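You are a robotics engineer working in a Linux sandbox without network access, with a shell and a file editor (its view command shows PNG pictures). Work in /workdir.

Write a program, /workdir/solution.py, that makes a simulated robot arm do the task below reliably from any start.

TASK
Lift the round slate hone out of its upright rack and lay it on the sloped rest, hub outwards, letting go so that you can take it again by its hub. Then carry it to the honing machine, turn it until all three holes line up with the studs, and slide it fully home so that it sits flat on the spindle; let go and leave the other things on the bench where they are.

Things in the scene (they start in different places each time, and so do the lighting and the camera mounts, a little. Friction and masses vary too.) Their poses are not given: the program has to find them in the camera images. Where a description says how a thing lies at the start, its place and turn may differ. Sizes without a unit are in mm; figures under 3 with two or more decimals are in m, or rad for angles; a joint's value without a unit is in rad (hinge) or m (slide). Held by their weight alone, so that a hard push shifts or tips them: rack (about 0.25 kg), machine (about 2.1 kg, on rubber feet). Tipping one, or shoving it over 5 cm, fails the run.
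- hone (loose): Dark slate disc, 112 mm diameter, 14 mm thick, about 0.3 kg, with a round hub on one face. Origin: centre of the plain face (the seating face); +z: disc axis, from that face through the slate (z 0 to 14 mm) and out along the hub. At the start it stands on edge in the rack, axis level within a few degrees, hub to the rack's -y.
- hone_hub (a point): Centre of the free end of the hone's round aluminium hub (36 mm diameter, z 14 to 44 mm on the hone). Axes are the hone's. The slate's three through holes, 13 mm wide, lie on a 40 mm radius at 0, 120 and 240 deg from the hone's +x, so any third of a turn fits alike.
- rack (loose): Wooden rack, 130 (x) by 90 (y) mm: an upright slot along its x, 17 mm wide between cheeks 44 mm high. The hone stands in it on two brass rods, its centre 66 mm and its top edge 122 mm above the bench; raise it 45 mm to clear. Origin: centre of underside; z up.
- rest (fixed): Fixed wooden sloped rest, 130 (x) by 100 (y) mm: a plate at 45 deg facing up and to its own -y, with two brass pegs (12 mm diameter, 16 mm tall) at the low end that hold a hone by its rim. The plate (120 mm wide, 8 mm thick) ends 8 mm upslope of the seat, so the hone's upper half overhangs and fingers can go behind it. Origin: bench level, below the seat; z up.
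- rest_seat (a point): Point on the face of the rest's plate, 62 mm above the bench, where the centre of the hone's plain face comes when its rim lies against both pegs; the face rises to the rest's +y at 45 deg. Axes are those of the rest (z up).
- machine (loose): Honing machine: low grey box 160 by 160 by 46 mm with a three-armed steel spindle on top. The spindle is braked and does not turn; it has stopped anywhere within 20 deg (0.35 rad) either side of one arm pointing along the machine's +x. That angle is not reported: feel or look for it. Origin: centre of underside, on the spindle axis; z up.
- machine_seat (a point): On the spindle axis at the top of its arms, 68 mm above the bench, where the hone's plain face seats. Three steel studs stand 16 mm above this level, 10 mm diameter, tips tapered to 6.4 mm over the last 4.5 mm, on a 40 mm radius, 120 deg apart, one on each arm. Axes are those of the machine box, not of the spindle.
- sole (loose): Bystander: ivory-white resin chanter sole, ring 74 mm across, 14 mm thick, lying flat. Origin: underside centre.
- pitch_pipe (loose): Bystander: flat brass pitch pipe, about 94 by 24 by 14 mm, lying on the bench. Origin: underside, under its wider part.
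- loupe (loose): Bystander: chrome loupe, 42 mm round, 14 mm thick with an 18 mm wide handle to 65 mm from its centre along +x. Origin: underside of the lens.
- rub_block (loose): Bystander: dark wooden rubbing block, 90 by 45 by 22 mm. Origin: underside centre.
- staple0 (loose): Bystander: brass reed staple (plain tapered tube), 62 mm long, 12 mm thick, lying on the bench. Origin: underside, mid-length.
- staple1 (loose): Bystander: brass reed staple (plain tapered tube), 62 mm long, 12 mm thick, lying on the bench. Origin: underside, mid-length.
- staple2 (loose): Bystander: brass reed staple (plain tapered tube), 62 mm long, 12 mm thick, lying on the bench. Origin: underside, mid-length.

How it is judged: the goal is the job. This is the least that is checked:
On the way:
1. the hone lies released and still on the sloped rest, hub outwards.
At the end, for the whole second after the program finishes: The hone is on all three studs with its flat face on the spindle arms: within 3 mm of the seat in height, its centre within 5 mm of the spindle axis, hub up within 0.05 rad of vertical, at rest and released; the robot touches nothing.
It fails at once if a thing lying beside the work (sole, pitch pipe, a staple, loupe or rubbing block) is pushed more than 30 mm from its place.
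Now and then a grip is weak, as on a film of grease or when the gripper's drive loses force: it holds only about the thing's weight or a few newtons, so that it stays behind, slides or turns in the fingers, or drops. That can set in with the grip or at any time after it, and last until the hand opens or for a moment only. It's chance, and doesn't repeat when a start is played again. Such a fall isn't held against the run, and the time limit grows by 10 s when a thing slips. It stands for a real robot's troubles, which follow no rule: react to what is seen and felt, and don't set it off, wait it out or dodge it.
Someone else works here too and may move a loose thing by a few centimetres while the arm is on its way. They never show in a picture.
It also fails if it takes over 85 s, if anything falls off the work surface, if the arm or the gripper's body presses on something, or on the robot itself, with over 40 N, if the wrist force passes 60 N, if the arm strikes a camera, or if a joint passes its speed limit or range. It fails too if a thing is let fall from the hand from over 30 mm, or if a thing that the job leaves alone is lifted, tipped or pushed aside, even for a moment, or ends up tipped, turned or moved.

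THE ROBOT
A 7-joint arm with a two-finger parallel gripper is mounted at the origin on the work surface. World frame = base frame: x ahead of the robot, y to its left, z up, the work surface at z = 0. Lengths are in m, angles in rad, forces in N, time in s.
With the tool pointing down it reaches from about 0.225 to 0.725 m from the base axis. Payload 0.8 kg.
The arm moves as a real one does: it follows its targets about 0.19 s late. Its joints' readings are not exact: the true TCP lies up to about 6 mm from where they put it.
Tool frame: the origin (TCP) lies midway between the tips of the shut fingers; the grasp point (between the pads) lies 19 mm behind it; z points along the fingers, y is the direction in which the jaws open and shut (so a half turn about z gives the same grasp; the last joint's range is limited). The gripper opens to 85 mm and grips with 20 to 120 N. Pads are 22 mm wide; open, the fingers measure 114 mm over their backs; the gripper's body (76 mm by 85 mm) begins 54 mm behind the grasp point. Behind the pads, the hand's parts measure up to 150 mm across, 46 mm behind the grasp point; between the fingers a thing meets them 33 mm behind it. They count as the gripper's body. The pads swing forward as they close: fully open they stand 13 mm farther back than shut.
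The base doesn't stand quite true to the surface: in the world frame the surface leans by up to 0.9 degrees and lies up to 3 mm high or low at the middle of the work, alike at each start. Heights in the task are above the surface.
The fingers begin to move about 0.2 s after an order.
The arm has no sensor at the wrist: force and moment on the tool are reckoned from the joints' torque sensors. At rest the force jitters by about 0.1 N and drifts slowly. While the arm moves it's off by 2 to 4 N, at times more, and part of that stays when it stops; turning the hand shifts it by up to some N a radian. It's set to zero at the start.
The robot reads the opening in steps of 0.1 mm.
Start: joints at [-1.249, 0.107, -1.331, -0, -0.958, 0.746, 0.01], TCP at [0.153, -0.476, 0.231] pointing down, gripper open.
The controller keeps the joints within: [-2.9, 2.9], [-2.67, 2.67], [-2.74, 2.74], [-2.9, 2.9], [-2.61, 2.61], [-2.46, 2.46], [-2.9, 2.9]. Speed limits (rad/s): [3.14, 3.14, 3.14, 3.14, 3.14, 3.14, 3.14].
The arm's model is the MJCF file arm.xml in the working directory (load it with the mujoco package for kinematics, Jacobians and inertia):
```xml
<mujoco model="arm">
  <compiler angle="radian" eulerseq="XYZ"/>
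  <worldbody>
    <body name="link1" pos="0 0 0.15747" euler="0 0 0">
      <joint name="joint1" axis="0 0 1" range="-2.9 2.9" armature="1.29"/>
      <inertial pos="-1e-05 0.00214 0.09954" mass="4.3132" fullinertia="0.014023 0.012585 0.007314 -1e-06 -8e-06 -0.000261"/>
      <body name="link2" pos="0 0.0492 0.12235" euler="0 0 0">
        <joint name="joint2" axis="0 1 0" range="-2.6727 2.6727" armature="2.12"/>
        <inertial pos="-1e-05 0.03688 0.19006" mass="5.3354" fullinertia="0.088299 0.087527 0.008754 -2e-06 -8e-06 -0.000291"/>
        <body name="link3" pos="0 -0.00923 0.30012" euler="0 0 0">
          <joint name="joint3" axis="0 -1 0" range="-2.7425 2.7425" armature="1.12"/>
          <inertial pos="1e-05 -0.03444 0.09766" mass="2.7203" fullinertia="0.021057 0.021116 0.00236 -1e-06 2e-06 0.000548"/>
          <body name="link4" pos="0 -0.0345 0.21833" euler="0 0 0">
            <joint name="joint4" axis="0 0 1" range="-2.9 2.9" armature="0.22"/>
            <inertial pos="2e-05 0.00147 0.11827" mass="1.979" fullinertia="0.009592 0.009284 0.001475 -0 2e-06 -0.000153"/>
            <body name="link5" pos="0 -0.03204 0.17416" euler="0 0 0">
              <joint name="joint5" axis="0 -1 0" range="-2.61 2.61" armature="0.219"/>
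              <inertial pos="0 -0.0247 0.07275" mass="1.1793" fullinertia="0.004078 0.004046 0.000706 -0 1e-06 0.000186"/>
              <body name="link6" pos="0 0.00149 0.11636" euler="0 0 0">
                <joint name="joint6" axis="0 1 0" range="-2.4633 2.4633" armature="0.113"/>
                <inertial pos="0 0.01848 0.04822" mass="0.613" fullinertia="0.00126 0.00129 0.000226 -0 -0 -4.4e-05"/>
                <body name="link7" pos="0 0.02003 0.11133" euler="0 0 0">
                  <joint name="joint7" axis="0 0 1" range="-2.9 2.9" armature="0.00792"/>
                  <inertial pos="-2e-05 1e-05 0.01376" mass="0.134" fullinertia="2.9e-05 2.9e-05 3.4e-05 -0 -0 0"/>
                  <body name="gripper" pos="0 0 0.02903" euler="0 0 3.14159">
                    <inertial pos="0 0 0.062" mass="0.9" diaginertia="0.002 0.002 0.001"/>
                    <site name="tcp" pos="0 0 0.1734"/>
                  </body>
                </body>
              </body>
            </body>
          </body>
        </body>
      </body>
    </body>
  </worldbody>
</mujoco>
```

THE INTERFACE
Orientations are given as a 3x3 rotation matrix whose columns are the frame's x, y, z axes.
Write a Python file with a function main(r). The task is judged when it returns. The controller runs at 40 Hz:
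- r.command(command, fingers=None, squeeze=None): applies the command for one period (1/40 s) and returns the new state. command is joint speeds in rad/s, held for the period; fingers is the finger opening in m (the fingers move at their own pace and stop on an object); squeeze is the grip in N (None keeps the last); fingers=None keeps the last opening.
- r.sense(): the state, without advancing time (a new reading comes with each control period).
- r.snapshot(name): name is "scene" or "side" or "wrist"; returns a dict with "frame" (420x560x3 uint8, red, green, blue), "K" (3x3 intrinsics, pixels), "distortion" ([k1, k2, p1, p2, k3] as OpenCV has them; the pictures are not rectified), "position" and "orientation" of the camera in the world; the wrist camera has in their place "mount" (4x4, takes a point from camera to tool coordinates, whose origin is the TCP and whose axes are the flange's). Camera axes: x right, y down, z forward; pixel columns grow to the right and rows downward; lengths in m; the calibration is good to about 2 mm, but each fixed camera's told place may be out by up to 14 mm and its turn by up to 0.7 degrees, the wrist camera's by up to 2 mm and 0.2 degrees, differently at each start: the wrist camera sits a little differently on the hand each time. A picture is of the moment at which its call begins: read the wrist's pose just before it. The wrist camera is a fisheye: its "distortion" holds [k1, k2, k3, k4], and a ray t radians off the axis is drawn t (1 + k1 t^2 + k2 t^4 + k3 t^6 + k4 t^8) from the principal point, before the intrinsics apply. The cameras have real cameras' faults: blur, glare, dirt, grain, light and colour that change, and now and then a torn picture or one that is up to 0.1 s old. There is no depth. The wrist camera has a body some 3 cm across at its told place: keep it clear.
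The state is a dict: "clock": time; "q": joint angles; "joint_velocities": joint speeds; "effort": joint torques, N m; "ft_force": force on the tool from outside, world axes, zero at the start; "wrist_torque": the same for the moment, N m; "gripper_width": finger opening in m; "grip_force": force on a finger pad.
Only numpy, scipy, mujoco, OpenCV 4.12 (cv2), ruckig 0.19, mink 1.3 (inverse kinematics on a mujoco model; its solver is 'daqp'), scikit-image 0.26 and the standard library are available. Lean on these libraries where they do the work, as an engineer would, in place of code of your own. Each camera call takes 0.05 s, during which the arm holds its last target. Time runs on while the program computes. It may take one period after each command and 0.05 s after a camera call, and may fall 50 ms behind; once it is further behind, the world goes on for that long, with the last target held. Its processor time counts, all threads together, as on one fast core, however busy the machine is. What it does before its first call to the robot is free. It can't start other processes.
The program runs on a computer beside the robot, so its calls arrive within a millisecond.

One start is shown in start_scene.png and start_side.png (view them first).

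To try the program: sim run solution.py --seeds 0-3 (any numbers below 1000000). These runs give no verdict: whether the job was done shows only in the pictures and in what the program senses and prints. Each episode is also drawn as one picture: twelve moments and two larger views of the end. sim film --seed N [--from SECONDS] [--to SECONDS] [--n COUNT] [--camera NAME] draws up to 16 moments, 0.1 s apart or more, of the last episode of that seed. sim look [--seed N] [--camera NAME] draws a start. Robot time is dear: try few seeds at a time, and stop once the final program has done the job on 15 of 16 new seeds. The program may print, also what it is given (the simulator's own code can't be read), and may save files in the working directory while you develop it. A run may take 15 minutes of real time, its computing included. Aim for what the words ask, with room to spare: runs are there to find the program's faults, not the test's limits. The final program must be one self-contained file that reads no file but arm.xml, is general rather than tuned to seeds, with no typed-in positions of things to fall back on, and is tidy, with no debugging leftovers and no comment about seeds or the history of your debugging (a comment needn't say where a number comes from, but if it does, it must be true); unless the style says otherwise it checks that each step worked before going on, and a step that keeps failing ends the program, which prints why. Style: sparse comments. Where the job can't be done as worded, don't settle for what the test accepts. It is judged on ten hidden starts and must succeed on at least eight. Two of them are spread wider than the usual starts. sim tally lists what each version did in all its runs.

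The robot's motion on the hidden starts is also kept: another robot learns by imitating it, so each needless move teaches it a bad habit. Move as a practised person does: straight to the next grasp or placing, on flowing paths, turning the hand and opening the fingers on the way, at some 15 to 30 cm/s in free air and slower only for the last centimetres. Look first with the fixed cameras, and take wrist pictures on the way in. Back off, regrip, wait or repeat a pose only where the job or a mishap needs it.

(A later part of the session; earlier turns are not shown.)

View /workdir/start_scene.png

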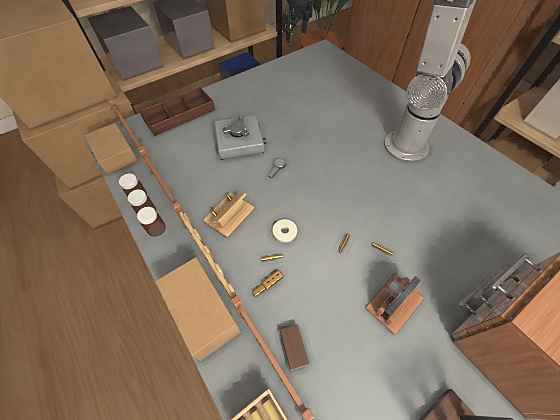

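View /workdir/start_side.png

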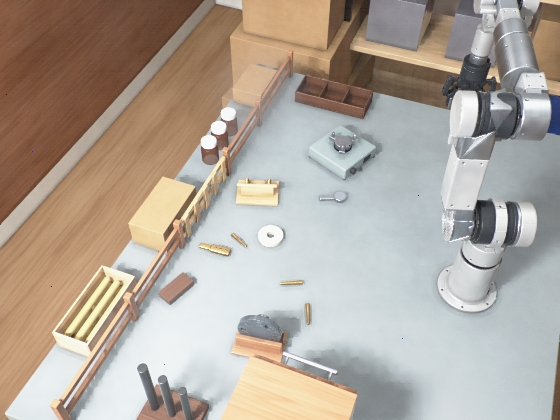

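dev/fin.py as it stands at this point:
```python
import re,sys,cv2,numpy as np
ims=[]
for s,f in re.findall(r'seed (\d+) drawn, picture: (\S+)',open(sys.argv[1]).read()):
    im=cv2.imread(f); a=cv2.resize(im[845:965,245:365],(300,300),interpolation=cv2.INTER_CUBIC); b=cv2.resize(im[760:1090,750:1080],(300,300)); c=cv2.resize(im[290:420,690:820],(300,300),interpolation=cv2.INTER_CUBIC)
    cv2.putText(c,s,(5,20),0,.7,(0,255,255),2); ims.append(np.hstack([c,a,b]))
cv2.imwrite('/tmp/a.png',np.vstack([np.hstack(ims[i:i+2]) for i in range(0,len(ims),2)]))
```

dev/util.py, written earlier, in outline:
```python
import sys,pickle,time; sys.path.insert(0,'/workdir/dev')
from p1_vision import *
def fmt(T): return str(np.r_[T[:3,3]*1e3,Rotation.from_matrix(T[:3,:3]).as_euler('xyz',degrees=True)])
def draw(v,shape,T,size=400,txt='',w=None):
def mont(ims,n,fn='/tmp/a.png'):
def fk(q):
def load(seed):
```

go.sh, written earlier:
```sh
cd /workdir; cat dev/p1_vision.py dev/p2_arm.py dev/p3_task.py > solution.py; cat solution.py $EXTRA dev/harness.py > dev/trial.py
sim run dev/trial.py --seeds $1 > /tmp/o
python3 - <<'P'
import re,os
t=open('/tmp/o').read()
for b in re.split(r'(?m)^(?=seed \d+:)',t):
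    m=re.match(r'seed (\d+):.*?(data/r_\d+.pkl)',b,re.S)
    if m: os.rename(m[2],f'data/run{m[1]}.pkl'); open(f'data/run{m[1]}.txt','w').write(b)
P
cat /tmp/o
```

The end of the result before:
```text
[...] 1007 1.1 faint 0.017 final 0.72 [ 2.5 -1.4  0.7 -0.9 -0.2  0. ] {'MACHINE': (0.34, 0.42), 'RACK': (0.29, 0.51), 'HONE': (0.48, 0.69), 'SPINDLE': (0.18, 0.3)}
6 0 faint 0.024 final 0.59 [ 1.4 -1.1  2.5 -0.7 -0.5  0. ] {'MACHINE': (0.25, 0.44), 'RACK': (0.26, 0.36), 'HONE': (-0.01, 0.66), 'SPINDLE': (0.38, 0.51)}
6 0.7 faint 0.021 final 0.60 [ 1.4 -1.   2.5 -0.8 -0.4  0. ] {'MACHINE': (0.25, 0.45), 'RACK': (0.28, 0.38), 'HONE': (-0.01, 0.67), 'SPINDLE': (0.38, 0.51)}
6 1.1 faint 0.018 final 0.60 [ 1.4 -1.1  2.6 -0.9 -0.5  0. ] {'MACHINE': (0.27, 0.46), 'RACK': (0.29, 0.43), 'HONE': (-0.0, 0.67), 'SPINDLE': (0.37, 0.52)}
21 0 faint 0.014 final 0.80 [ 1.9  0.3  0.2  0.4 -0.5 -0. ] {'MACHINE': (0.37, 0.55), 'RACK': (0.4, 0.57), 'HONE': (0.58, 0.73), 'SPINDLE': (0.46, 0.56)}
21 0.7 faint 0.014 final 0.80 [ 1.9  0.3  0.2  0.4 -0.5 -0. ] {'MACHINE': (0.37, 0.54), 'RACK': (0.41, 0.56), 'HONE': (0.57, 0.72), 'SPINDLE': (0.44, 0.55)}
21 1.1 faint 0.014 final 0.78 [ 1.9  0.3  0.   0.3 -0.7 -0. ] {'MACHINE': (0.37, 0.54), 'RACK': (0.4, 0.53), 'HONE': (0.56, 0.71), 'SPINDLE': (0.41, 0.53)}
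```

```bash
cd /workdir; sim run solution.py --seeds 2000-2007 > /tmp/f1; grep -v -E "printed|drawn" /tmp/f1; python3 dev/fin.py /tmp/f1
```

View /tmp/a.png

```text
seed 2000: ran (18.26 s, 0.36 s of it while the program computed)
  peaks (forces smoothed over 0.04 s; joint_speed as a share of its limit): {'wrist_N': 9.76, 'joint_speed': 0.42}; upsets: ['machine was moved 18 mm at 7.7 s']
    The hone sits on the spindle.
seed 2001: ran (18.81 s, 0.36 s of it while the program computed)
  peaks (forces smoothed over 0.04 s; joint_speed as a share of its limit): {'wrist_N': 12.94, 'joint_speed': 0.33}
    The hone sits on the spindle.
seed 2002: ran (19.06 s, 0.38 s of it while the program computed)
  peaks (forces smoothed over 0.04 s; joint_speed as a share of its limit): {'wrist_N': 11.15, 'joint_speed': 0.34}
    The hone sits on the spindle.
seed 2003: ran (19.57 s, 0.4 s of it while the program computed)
  peaks (forces smoothed over 0.04 s; joint_speed as a share of its limit): {'wrist_N': 9.5, 'joint_speed': 0.45}
    The hone sits on the spindle.
seed 2004: ran (18.27 s, 0.4 s of it while the program computed)
  peaks (forces smoothed over 0.04 s; joint_speed as a share of its limit): {'wrist_N': 12.37, 'joint_speed': 0.35}; upsets: ['machine was moved 35 mm at 12.9 s']
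    The hone sits on the spindle.
seed 2005: ran (18.67 s, 0.37 s of it while the program computed)
  peaks (forces smoothed over 0.04 s; joint_speed as a share of its limit): {'wrist_N': 9.18, 'joint_speed': 0.44}; upsets: ['machine was moved 27 mm at 13.5 s']
    The hone sits on the spindle.
seed 2006: ran (17.87 s, 0.37 s of it while the program computed)
  peaks (forces smoothed over 0.04 s; joint_speed as a share of its limit): {'wrist_N': 11.3, 'joint_speed': 0.41}; upsets: ['machine was moved 24 mm at 10.3 s']
    The hone sits on the spindle.
seed 2007: ran (17.86 s, 0.36 s of it while the program computed)
  peaks (forces smoothed over 0.04 s; joint_speed as a share of its limit): {'wrist_N': 9.71, 'joint_speed': 0.4}; upsets: ['machine was moved 34 mm at 7.6 s']
    The hone sits on the spindle.
8 run
```

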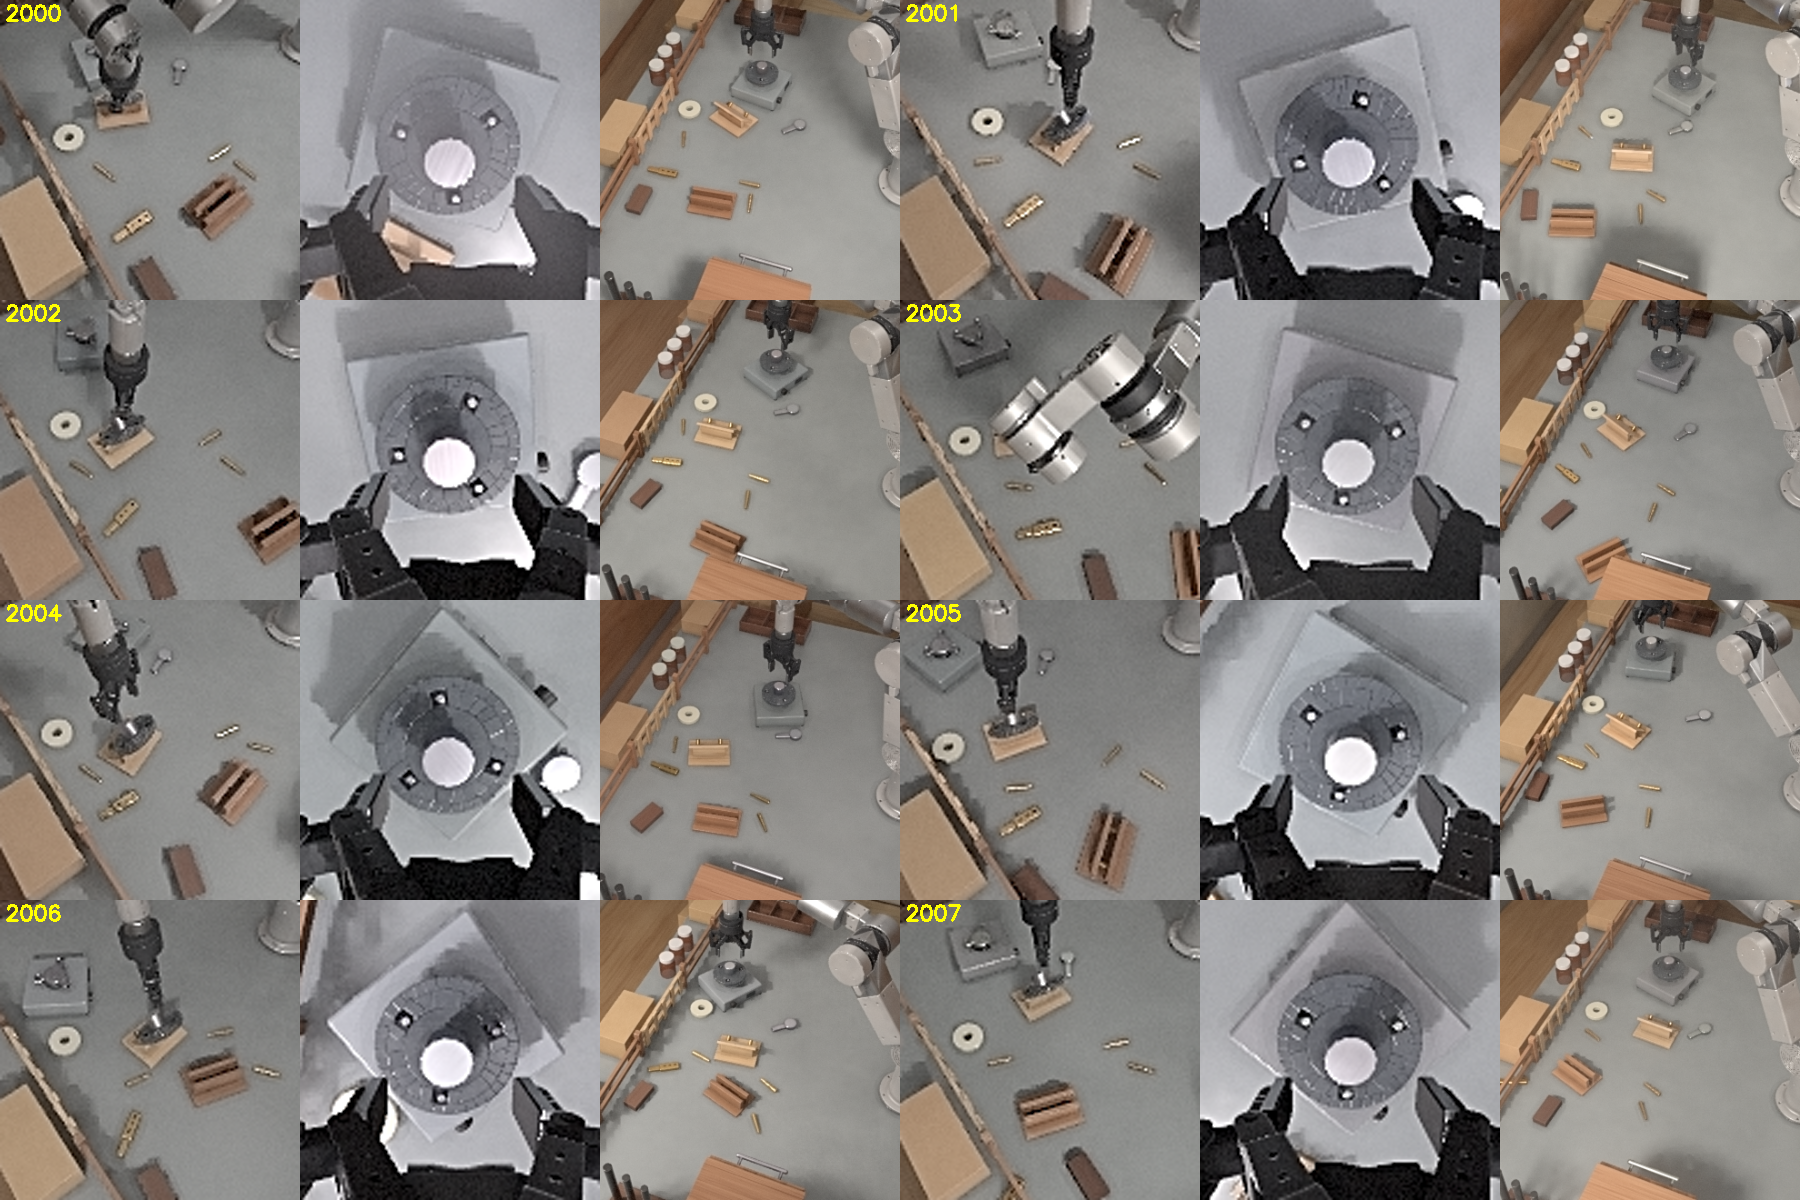

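```bash
cd /workdir; sim run solution.py --seeds 2008-2015 > /tmp/f2; grep -v -E "printed|drawn" /tmp/f2; python3 dev/fin.py /tmp/f2; sim tally | tail -4; grep -n -i -E "seed|pickle|open\(|print\(" solution.py
```

View /tmp/a.png

```text
seed 2008: ran (18.32 s, 0.4 s of it while the program computed)
  peaks (forces smoothed over 0.04 s; joint_speed as a share of its limit): {'wrist_N': 11.84, 'joint_speed': 0.33}
    The hone sits on the spindle.
seed 2009: ran (17.06 s, 0.43 s of it while the program computed)
  peaks (forces smoothed over 0.04 s; joint_speed as a share of its limit): {'wrist_N': 11.64, 'joint_speed': 0.41}; upsets: ['machine was moved 31 mm at 11.6 s']
    The hone sits on the spindle.
seed 2010: ran (17.89 s, 0.39 s of it while the program computed)
  peaks (forces smoothed over 0.04 s; joint_speed as a share of its limit): {'wrist_N': 10.82, 'joint_speed': 0.4}
    The hone sits on the spindle.
seed 2011: ran (18.05 s, 0.4 s of it while the program computed)
  peaks (forces smoothed over 0.04 s; joint_speed as a share of its limit): {'wrist_N': 11.42, 'joint_speed': 0.43}; upsets: ['machine was moved 30 mm at 12.8 s']
    The hone sits on the spindle.
seed 2012: ran (18.22 s, 0.42 s of it while the program computed)
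  peaks (forces smoothed over 0.04 s; joint_speed as a share of its limit): {'wrist_N': 10.65, 'joint_speed': 0.42}
    The hone sits on the spindle.
seed 2013: ran (18.23 s, 0.36 s of it while the program computed)
  peaks (forces smoothed over 0.04 s; joint_speed as a share of its limit): {'wrist_N': 11.64, 'joint_speed': 0.37}; upsets: ['machine was moved 24 mm at 12.8 s']
    The hone sits on the spindle.
seed 2014: ran (18.46 s, 0.38 s of it while the program computed)
  peaks (forces smoothed over 0.04 s; joint_speed as a share of its limit): {'wrist_N': 12.59, 'joint_speed': 0.34}; upsets: ['machine was moved 28 mm at 2.1 s']
    The hone sits on the spindle.
seed 2015: ran (12.74 s, 0.34 s of it while the program computed)
  peaks (forces smoothed over 0.04 s; joint_speed as a share of its limit): {'wrist_N': 29.63, 'joint_speed': 0.28}
    Stopped: the hone will not go down on the rest.
8 run
version 13, dev/trial.py: 1 runs, on seeds 8; peak wrist force 10 N, highest fall 1 mm, largest shift of a thing to be left alone 2 mm
version 14, solution.py: 8 runs, on seeds 1000-1007; peak wrist force 13 N, highest fall 0 mm, largest shift of a thing to be left alone 2 mm
version 15, dev/trial.py: 4 runs, on seeds 18,21,29,1007; peak wrist force 11 N, highest fall 0 mm, largest shift of a thing to be left alone 2 mm
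version 16, solution.py as it stands: 16 runs, on seeds 2000-2015; peak wrist force 30 N, highest fall 0 mm, largest shift of a thing to be left alone 3 mm
1218:                print(f'{self.arm.clock:.1f} s: {mishap}')
1226:        print('The hone sits on the spindle.')
1228:        print(f'Stopped: {failure}.')
```

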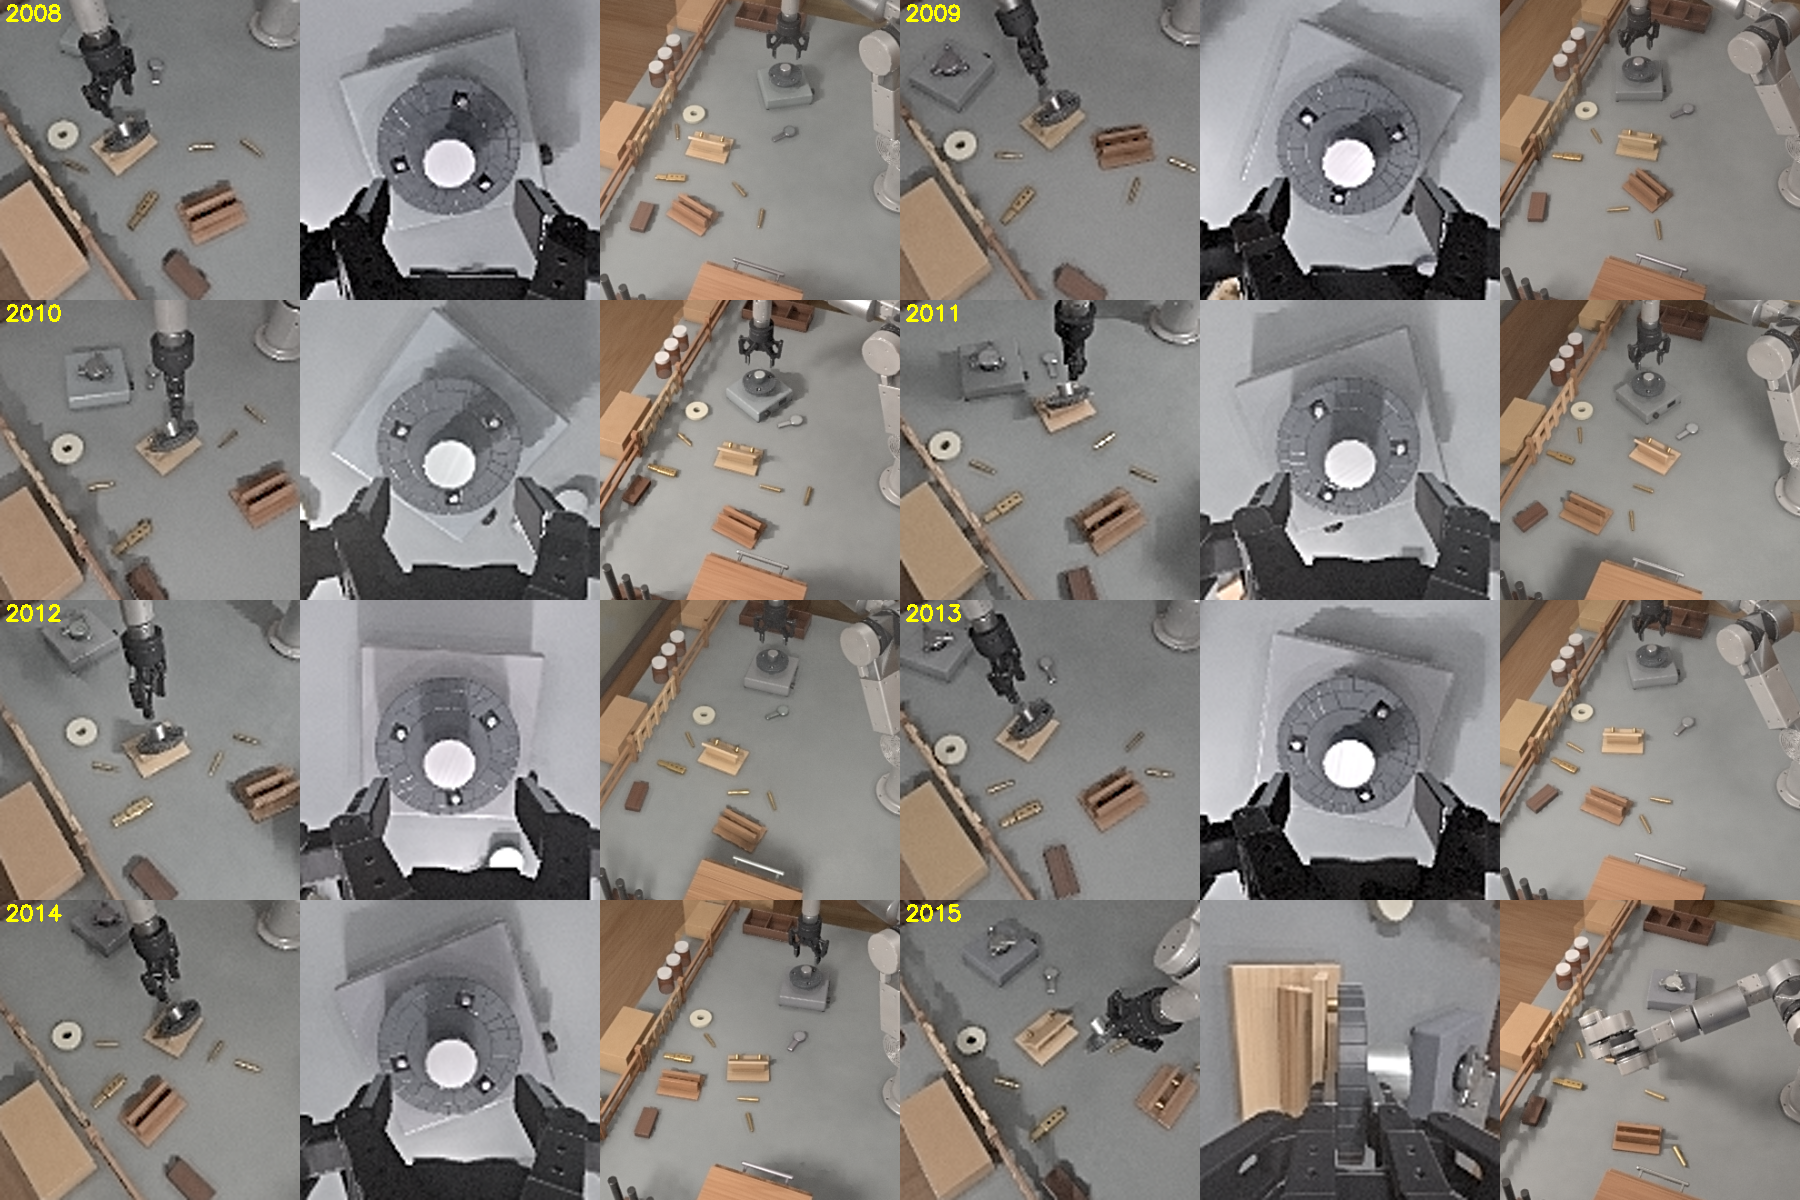

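```bash
cd /workdir; sim film --seed 2015 --from 5 --to 11.5 --n 16 --camera wrist | tee /tmp/o; cp $(grep -o '/workdir/pics/\S*png' /tmp/o) /tmp/c.png
```

View /tmp/c.png

```text
picture: /workdir/pics/part_0_2015.png
```

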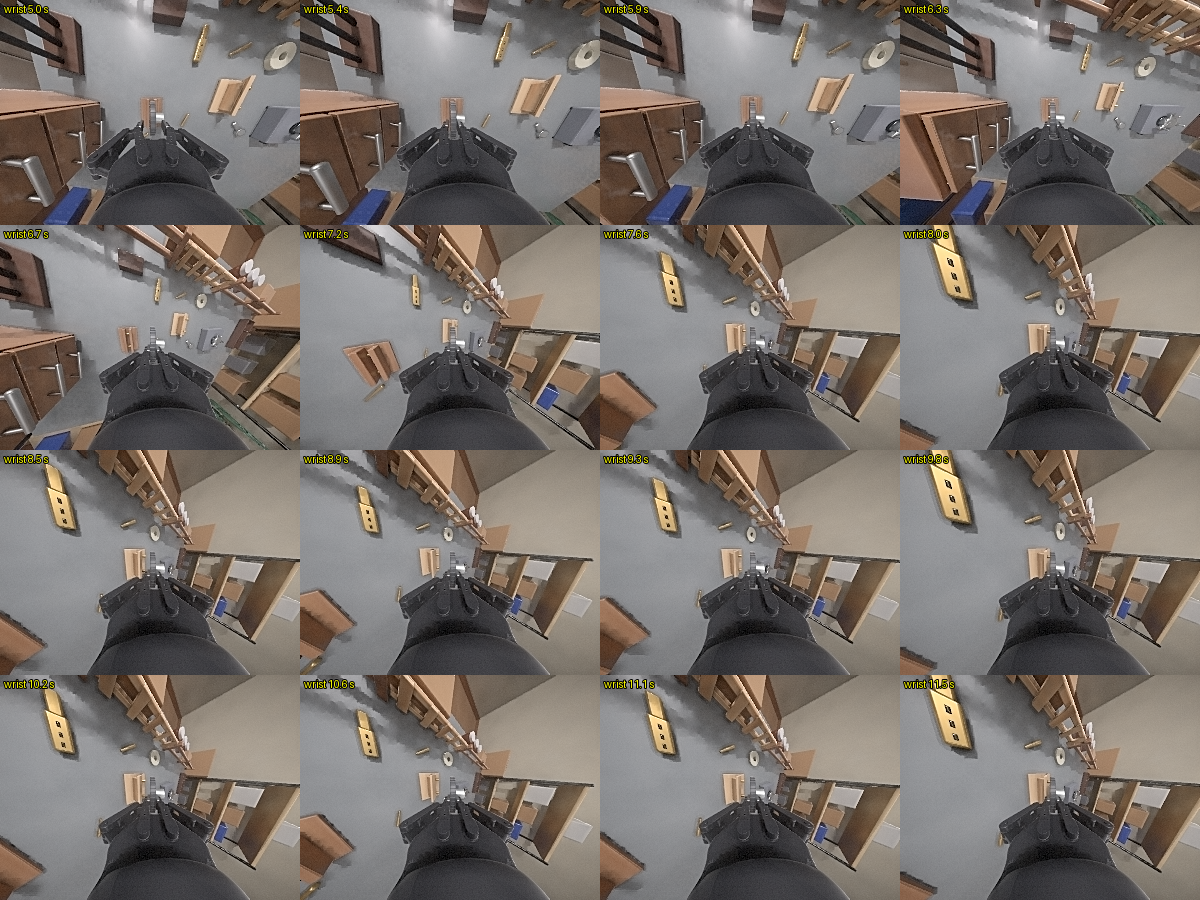

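```bash
cd /workdir; export OMP_NUM_THREADS=1 OPENBLAS_NUM_THREADS=1; cp solution.py dev/v16.py; bash dev/go.sh 2015 | grep -v -E "data/r_|printed|drawn"; head -42 data/run2015.log; cat > dev/t11.py <<'E'
from util import *
log,vs=load(2015); ims=[]
for l in [l for l in open('data/run2015.log') if 'DISC' in l or 'REST' in l][:20]:
    t=float(l.split()[0]); v=min(vs,key=lambda v:abs(v.t-t)); x=np.array(l.split('raw')[1].split('|')[0].split(),float); n=l.split()[1]
    T=pose(x[:3]*MM,Rotation.from_euler('xyz',x[3:],degrees=True).as_rotvec()); ims.append(draw(v.from_hand() if n=='DISC' else v,globals()[n],T,350,l[:20]+str(x[:3])))
mont(ims,5)
E
python3 dev/t11.py
```

View /tmp/a.png

```text
seed 2015: ran (20.2 s, 0.4 s of it while the program computed)
  peaks (forces smoothed over 0.04 s; joint_speed as a share of its limit): {'wrist_N': 10.81, 'joint_speed': 0.44}; upsets: ['machine was moved 31 mm at 13.5 s']
    8.6 release -0.2 -0.4 -1.6 -0.2 -0.2 -0.2 None
    17.8 release 0.9 -1.2 -0.2 -0.2 -0.1 -0.1 None
    The hone sits on the spindle.
1 run
2.10 MACHINE sc 0.21 miss 1 jump 0 raw 516.7 -288.5 3.0 0.1 -0.7 13.4 | est 515.1 -277.1 5.2 0.1 -0.7 12.7 | v 0.28
3.33 RACK    sc 0.39 miss 0 jump 0 raw 427.5 289.4 4.5 0.1 -0.8 14.3 | est 427.4 289.2 5.6 0.1 -0.7 14.2 | v 0.26
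3.60 RACK    sc 0.39 miss 0 jump 0 raw 427.4 286.8 7.5 -0.1 -0.9 15.0 | est 427.4 288.1 6.3 0.1 -0.7 14.7 | v 0.25
3.88 RACK    sc 0.19 miss 1 jump 0 raw 424.8 289.4 5.7 0.0 -0.6 16.9 | est 427.4 288.1 6.3 0.1 -0.7 14.7 | v 0.24
4.03 RACK    sc 0.18 miss 2 jump 0 raw 428.7 290.1 8.0 0.0 -0.7 13.4 | est 427.4 288.1 6.3 0.1 -0.7 14.7 | v 0.17
4.17 RACK    sc 0.36 miss 0 jump 0 raw 428.1 289.9 9.5 0.2 -0.9 14.0 | est 427.9 289.8 7.8 0.1 -0.8 14.2 | v 0.09
4.45 RACK    sc 0.48 miss 0 jump 0 raw 428.3 290.5 7.5 0.6 -0.9 13.1 | est 428.1 290.1 7.7 0.3 -0.8 13.6 | v 0.06
4.72 RACK    sc 0.49 miss 0 jump 0 raw 427.9 290.6 7.7 0.7 -0.9 13.2 | est 428.1 290.3 7.7 0.3 -0.8 13.6 | v 0.14
5.55 DISC    sc 0.60 miss 0 jump 0 raw -1.5 -6.7 30.3 -90.2 -0.1 0.5 | est -1.3 -6.7 28.9 -90.2 -0.1 0.3 | v 0.00
5.55 REST    sc 0.67 miss 0 jump 0 raw 560.0 27.2 8.5 0.1 -0.9 8.8 | est 560.1 26.7 8.0 0.1 -0.8 8.8 | v 0.00
5.83 DISC    sc 0.63 miss 0 jump 0 raw -0.9 -8.1 27.1 -88.7 -0.1 0.7 | est -1.2 -7.3 28.3 -89.5 -0.1 0.4 | v 0.00
5.83 REST    sc 0.69 miss 0 jump 0 raw 559.8 27.5 8.8 0.1 -0.8 8.6 | est 560.0 27.0 8.3 0.1 -0.8 8.7 | v 0.03
6.10 DISC    sc 0.61 miss 0 jump 0 raw -0.7 -7.6 27.2 -89.8 -0.1 0.6 | est -1.0 -7.4 28.1 -89.6 -0.1 0.5 | v 0.00
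6.10 REST    sc 0.65 miss 0 jump 0 raw 559.7 28.3 9.6 0.1 -0.8 8.4 | est 559.9 27.3 8.5 0.1 -0.8 8.6 | v 0.18
6.38 DISC    sc 0.57 miss 1 jump 0 raw -9.7 -7.3 21.9 -89.9 -0.1 1.0 | est -1.0 -7.4 28.1 -89.6 -0.1 0.5 | v 0.00
6.38 REST    sc 0.66 miss 0 jump 0 raw 560.0 24.8 9.7 -0.1 -0.9 7.1 | est 559.8 27.1 8.5 0.1 -0.8 8.4 | v 0.14
6.65 DISC    sc 0.46 miss 0 jump 0 raw -4.9 -8.0 22.4 -89.0 -0.1 0.8 | est -1.3 -7.4 27.7 -89.5 -0.1 0.5 | v 0.00
6.65 REST    sc 0.55 miss 0 jump 0 raw 560.1 24.5 9.1 0.2 -0.9 8.3 | est 559.7 27.0 8.5 0.1 -0.8 8.4 | v 0.24
6.92 DISC    sc 0.39 miss 0 jump 0 raw -2.6 -7.0 29.2 -89.1 -0.1 -0.4 | est -1.5 -7.4 27.9 -89.5 -0.1 0.4 | v 0.00
6.92 REST    sc 0.36 miss 0 jump 0 raw 560.2 24.6 9.8 0.2 -0.9 8.8 | est 559.6 26.8 8.7 0.1 -0.8 8.4 | v 0.25
7.20 DISC    sc 0.64 miss 0 jump 0 raw 0.0 -8.5 23.1 -89.8 -0.1 1.3 | est -1.2 -7.6 27.1 -89.5 -0.1 0.5 | v 0.00
7.20 REST    sc 0.41 miss 0 jump 0 raw 560.1 27.3 11.3 0.1 -0.9 8.5 | est 559.8 27.0 9.4 0.1 -0.8 8.4 | v 0.26
7.47 DISC    sc 0.51 miss 0 jump 0 raw -2.1 -8.7 20.2 -89.6 -0.1 0.9 | est -1.3 -7.7 26.5 -89.5 -0.1 0.5 | v 0.00
7.47 REST    sc 0.48 miss 0 jump 0 raw 560.2 28.4 9.7 0.2 -0.8 8.4 | est 560.2 27.4 9.4 0.1 -0.8 8.4 | v 0.18
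7.75 DISC    sc 0.58 miss 0 jump 0 raw -0.3 -8.3 24.3 -89.6 -0.1 0.4 | est -1.2 -7.8 26.2 -89.5 -0.1 0.4 | v 0.00
7.75 REST    sc 0.70 miss 0 jump 0 raw 560.3 28.0 6.8 0.3 -0.8 8.9 | est 559.9 28.4 8.8 0.2 -0.8 8.6 | v 0.13
10.43 DISC    sc 0.76 miss 0 jump 0 raw 557.7 25.9 67.0 45.4 -1.1 8.2 | est 557.8 25.8 67.4 45.4 -1.0 8.3 | v 0.10
10.65 DISC    sc 0.77 miss 0 jump 0 raw 558.1 24.5 69.2 43.6 -0.0 9.3 | est 558.1 25.1 68.6 44.7 -0.6 8.7 | v 0.11
10.88 DISC    sc 0.64 miss 0 jump 0 raw 558.1 23.9 68.9 43.9 -0.1 9.2 | est 558.2 24.6 68.7 44.5 -0.4 8.8 | v 0.07
11.10 DISC    sc 0.56 miss 0 jump 0 raw 557.9 24.0 68.6 44.2 -0.1 9.1 | est 558.1 24.5 68.6 44.4 -0.3 8.9 | v 0.09
11.32 DISC    sc 0.53 miss 0 jump 0 raw 557.6 27.4 64.9 43.9 -0.2 9.0 | est 558.1 24.7 68.1 44.3 -0.3 8.9 | v 0.13
12.03 HONE    sc 0.35 miss 0 jump 0 raw 0.7 -0.2 17.1 179.7 -0.4 -92.9 | est 0.6 -0.2 17.2 179.8 -0.2 -92.8 | v 0.00
12.30 HONE    sc 0.35 miss 0 jump 0 raw 0.8 -0.1 17.5 179.2 -0.6 -93.0 | est 0.7 -0.2 17.3 179.6 -0.4 -92.9 | v 0.00
12.57 HONE    sc 0.49 miss 0 jump 0 raw 0.6 -0.2 17.0 -179.7 -0.7 -93.5 | est 0.7 -0.2 17.2 179.8 -0.4 -93.1 | v 0.00
12.85 HONE    sc 0.61 miss 0 jump 0 raw 0.5 -0.3 16.7 -179.2 -0.6 -92.6 | est 0.6 -0.2 17.1 180.0 -0.5 -92.9 | v 0.00
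13.12 HONE    sc 0.60 miss 0 jump 0 raw 0.7 -0.4 16.6 179.9 -0.4 -92.3 | est 0.6 -0.2 17.0 180.0 -0.4 -92.7 | v 0.00
13.40 HONE    sc 0.70 miss 0 jump 0 raw 0.5 -0.3 16.6 -179.7 -0.2 -92.5 | est 0.6 -0.3 16.9 -180.0 -0.4 -92.7 | v 0.00
13.40 MACHINE sc 0.15 miss 2 jump 0 raw 513.5 -291.7 3.6 0.1 -0.7 8.9 | est 515.1 -277.1 5.2 0.1 -0.7 12.7 | v 0.14
13.68 HONE    sc 0.60 miss 0 jump 0 raw 0.7 -0.4 16.4 -180.0 -0.8 -92.2 | est 0.6 -0.3 16.9 -180.0 -0.5 -92.6 | v 0.00
13.68 MACHINE sc 0.20 miss 3 jump 0 raw 531.0 -313.8 5.3 0.1 -0.7 11.5 | est 515.1 -277.1 5.2 0.1 -0.7 12.7 | v 0.17
13.88 HONE    sc 0.62 miss 0 jump 0 raw 0.7 -0.3 16.5 -179.9 -0.4 -92.6 | est 0.6 -0.3 16.8 -180.0 -0.4 -92.6 | v 0.00
13.88 MACHINE sc 0.21 miss 4 jump 0 raw 531.3 -314.8 4.9 0.2 -0.7 11.5 | est 515.1 -277.1 5.2 0.1 -0.7 12.7 | v 0.18
```

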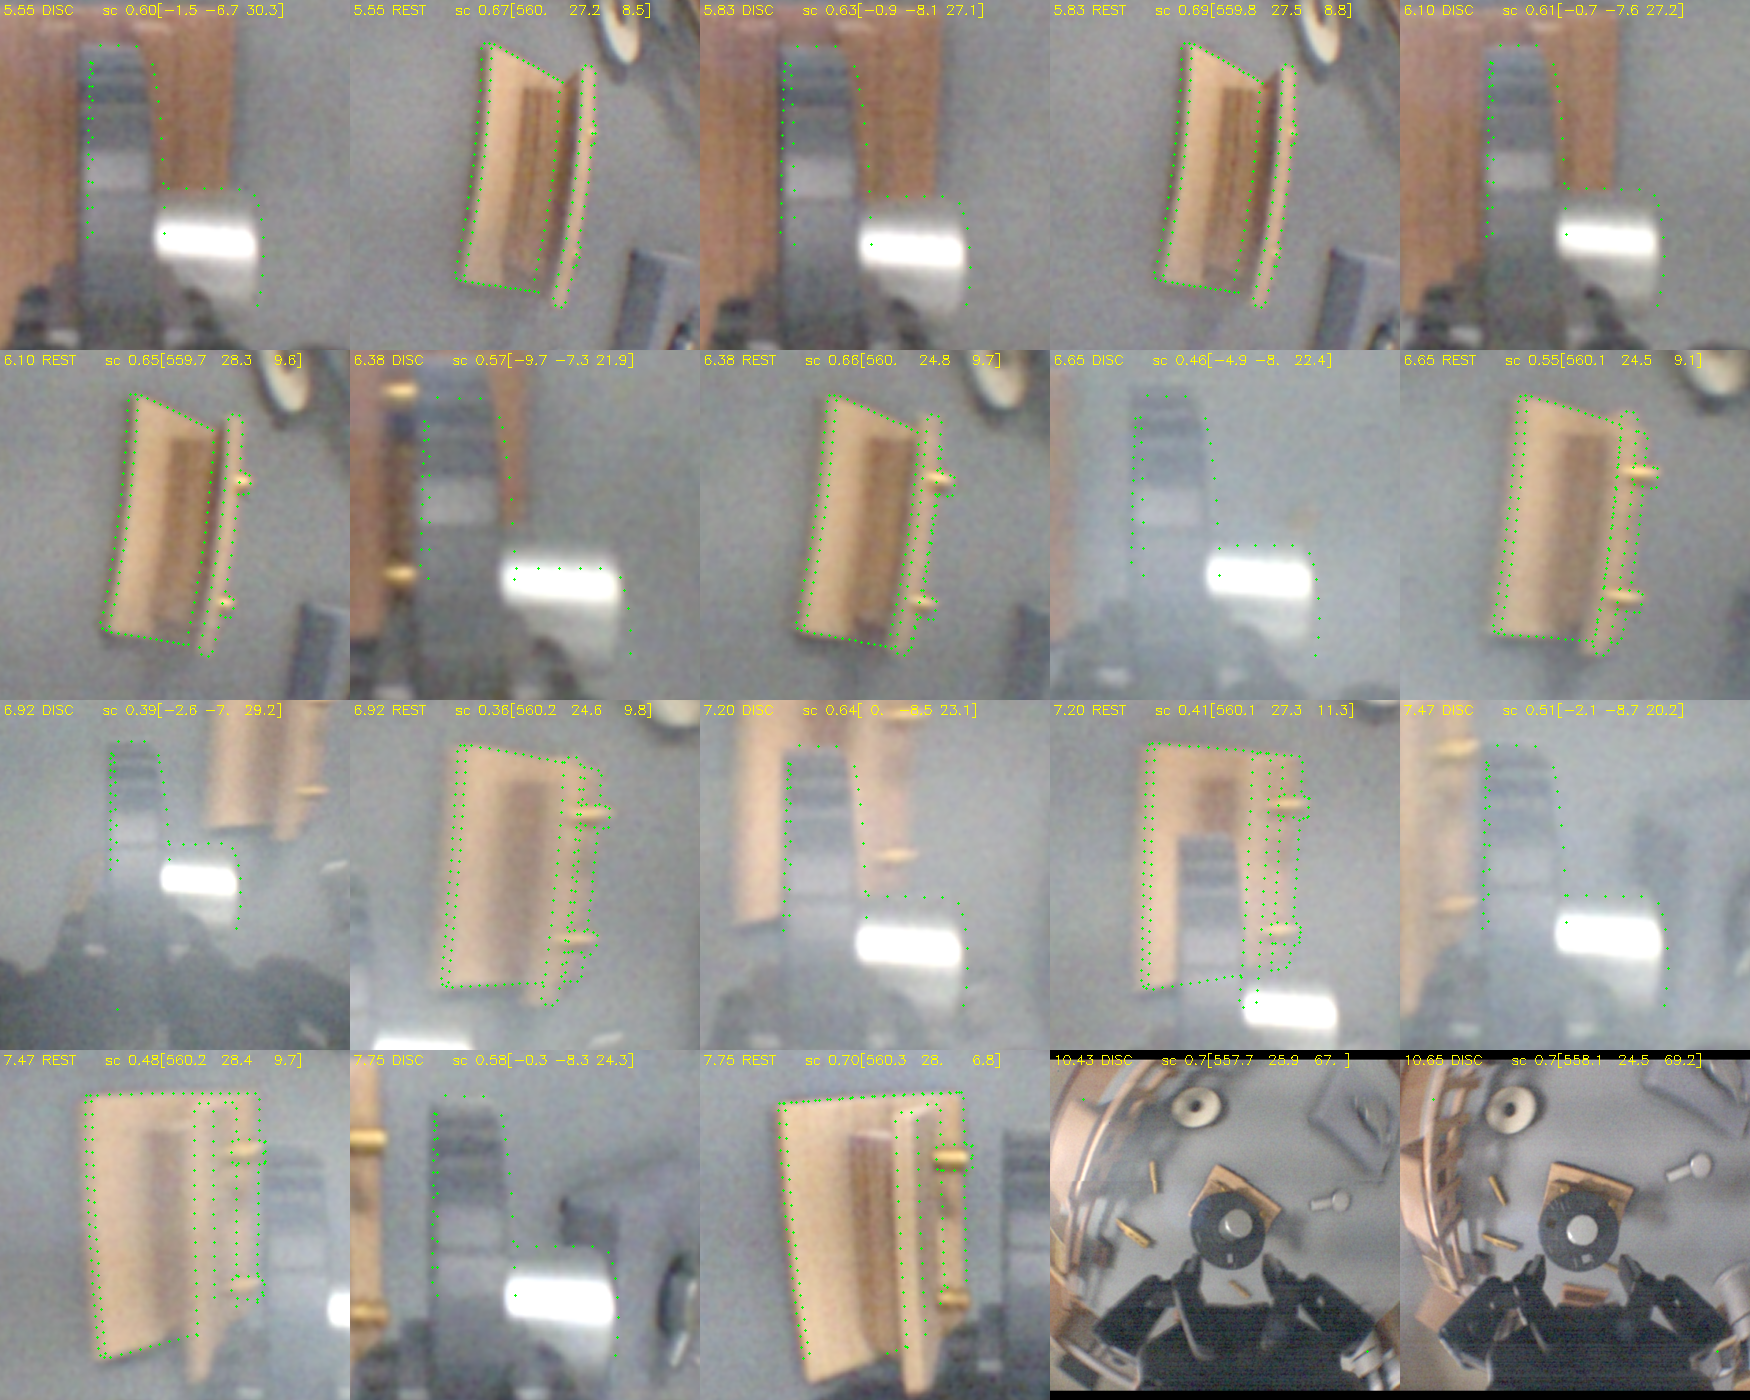

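```bash
cd /workdir; cmp solution.py dev/v16.py && echo same; sim tally | tail -3; grep -E "MACHINE|SPINDLE" data/run2015.log | cut -c1-80; cat /tmp/f1 /tmp/f2 | grep -c "was moved"; rm -rf __pycache__
```

```text
same
version 14, solution.py: 8 runs, on seeds 1000-1007; peak wrist force 13 N, highest fall 0 mm, largest shift of a thing to be left alone 2 mm
version 15, dev/trial.py: 5 runs, on seeds 18,21,29,1007,2015; peak wrist force 11 N, highest fall 0 mm, largest shift of a thing to be left alone 2 mm
version 16, solution.py as it stands: 16 runs, on seeds 2000-2015; peak wrist force 30 N, highest fall 0 mm, largest shift of a thing to be left alone 3 mm
2.10 MACHINE sc 0.21 miss 1 jump 0 raw 516.7 -288.5 3.0 0.1 -0.7 13.4 | est 515.
13.40 MACHINE sc 0.15 miss 2 jump 0 raw 513.5 -291.7 3.6 0.1 -0.7 8.9 | est 515.
13.68 MACHINE sc 0.20 miss 3 jump 0 raw 531.0 -313.8 5.3 0.1 -0.7 11.5 | est 515
13.88 MACHINE sc 0.21 miss 4 jump 0 raw 531.3 -314.8 4.9 0.2 -0.7 11.5 | est 515
14.05 MACHINE sc 0.26 miss 5 jump 0 raw 532.4 -316.7 2.3 0.1 -0.9 13.6 | est 515
14.05 SPINDLE sc 0.07 miss 1 jump 0 raw 520.5 -277.0 4.4 0.6 -0.3 -45.2 | est 51
14.25 MACHINE sc 0.28 miss 6 jump 0 raw 532.5 -318.3 2.9 0.2 -0.8 14.2 | est 515
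14.25 SPINDLE sc 0.10 miss 2 jump 0 raw 512.2 -268.6 4.4 0.6 -0.4 -48.0 | est 51
14.43 MACHINE sc 0.33 miss 0 jump 0 raw 531.1 -315.0 5.2 0.1 -0.7 13.4 | est 531
14.43 SPINDLE sc 0.45 miss 0 jump 0 raw 530.9 -315.2 6.0 -0.2 -0.7 31.7 | est 53
14.62 MACHINE sc 0.36 miss 0 jump 0 raw 532.2 -315.3 2.6 0.2 -0.8 14.3 | est 531
14.62 SPINDLE sc 0.41 miss 0 jump 0 raw 530.9 -315.2 6.4 -0.2 -0.7 32.0 | est 53
14.80 MACHINE sc 0.39 miss 0 jump 0 raw 532.3 -314.9 1.1 0.3 -0.8 13.8 | est 531
14.80 SPINDLE sc 0.47 miss 0 jump 0 raw 530.9 -315.2 7.5 -0.2 -0.7 31.7 | est 53
15.00 MACHINE sc 0.34 miss 0 jump 0 raw 532.0 -315.0 2.2 0.3 -0.8 13.8 | est 531
15.00 SPINDLE sc 0.51 miss 0 jump 0 raw 531.0 -315.3 7.4 -0.2 -0.7 32.0 | est 53
15.18 MACHINE sc 0.37 miss 0 jump 0 raw 531.0 -314.5 1.2 0.3 -0.8 13.5 | est 531
15.18 SPINDLE sc 0.43 miss 0 jump 0 raw 531.2 -315.0 7.6 -0.2 -0.7 32.1 | est 53
15.38 MACHINE sc 0.39 miss 0 jump 0 raw 531.8 -314.4 1.7 0.2 -0.8 13.7 | est 531
15.38 SPINDLE sc 0.42 miss 0 jump 0 raw 531.0 -315.0 8.3 -0.2 -0.7 32.5 | est 53
15.55 MACHINE sc 0.45 miss 0 jump 0 raw 531.3 -314.3 1.6 0.2 -0.8 13.6 | est 531
15.55 SPINDLE sc 0.46 miss 0 jump 0 raw 530.8 -315.2 6.4 -0.2 -0.7 32.5 | est 53
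15.75 MACHINE sc 0.45 miss 0 jump 0 raw 531.2 -314.0 1.7 0.2 -0.9 13.7 | est 531
15.75 SPINDLE sc 0.50 miss 0 jump 0 raw 530.8 -315.4 5.2 -0.2 -0.7 32.4 | est 53
15.93 MACHINE sc 0.48 miss 0 jump 0 raw 530.9 -313.4 3.6 0.3 -0.8 13.0 | est 531
16.10 MACHINE sc 0.43 miss 0 jump 0 raw 531.0 -314.0 2.6 0.3 -0.8 12.8 | est 531
16.27 MACHINE sc 0.43 miss 0 jump 0 raw 531.9 -313.7 0.1 0.2 -0.8 12.5 | est 531
16.45 MACHINE sc 0.40 miss 0 jump 0 raw 531.2 -313.6 0.2 0.2 -0.8 12.5 | est 531
9
```

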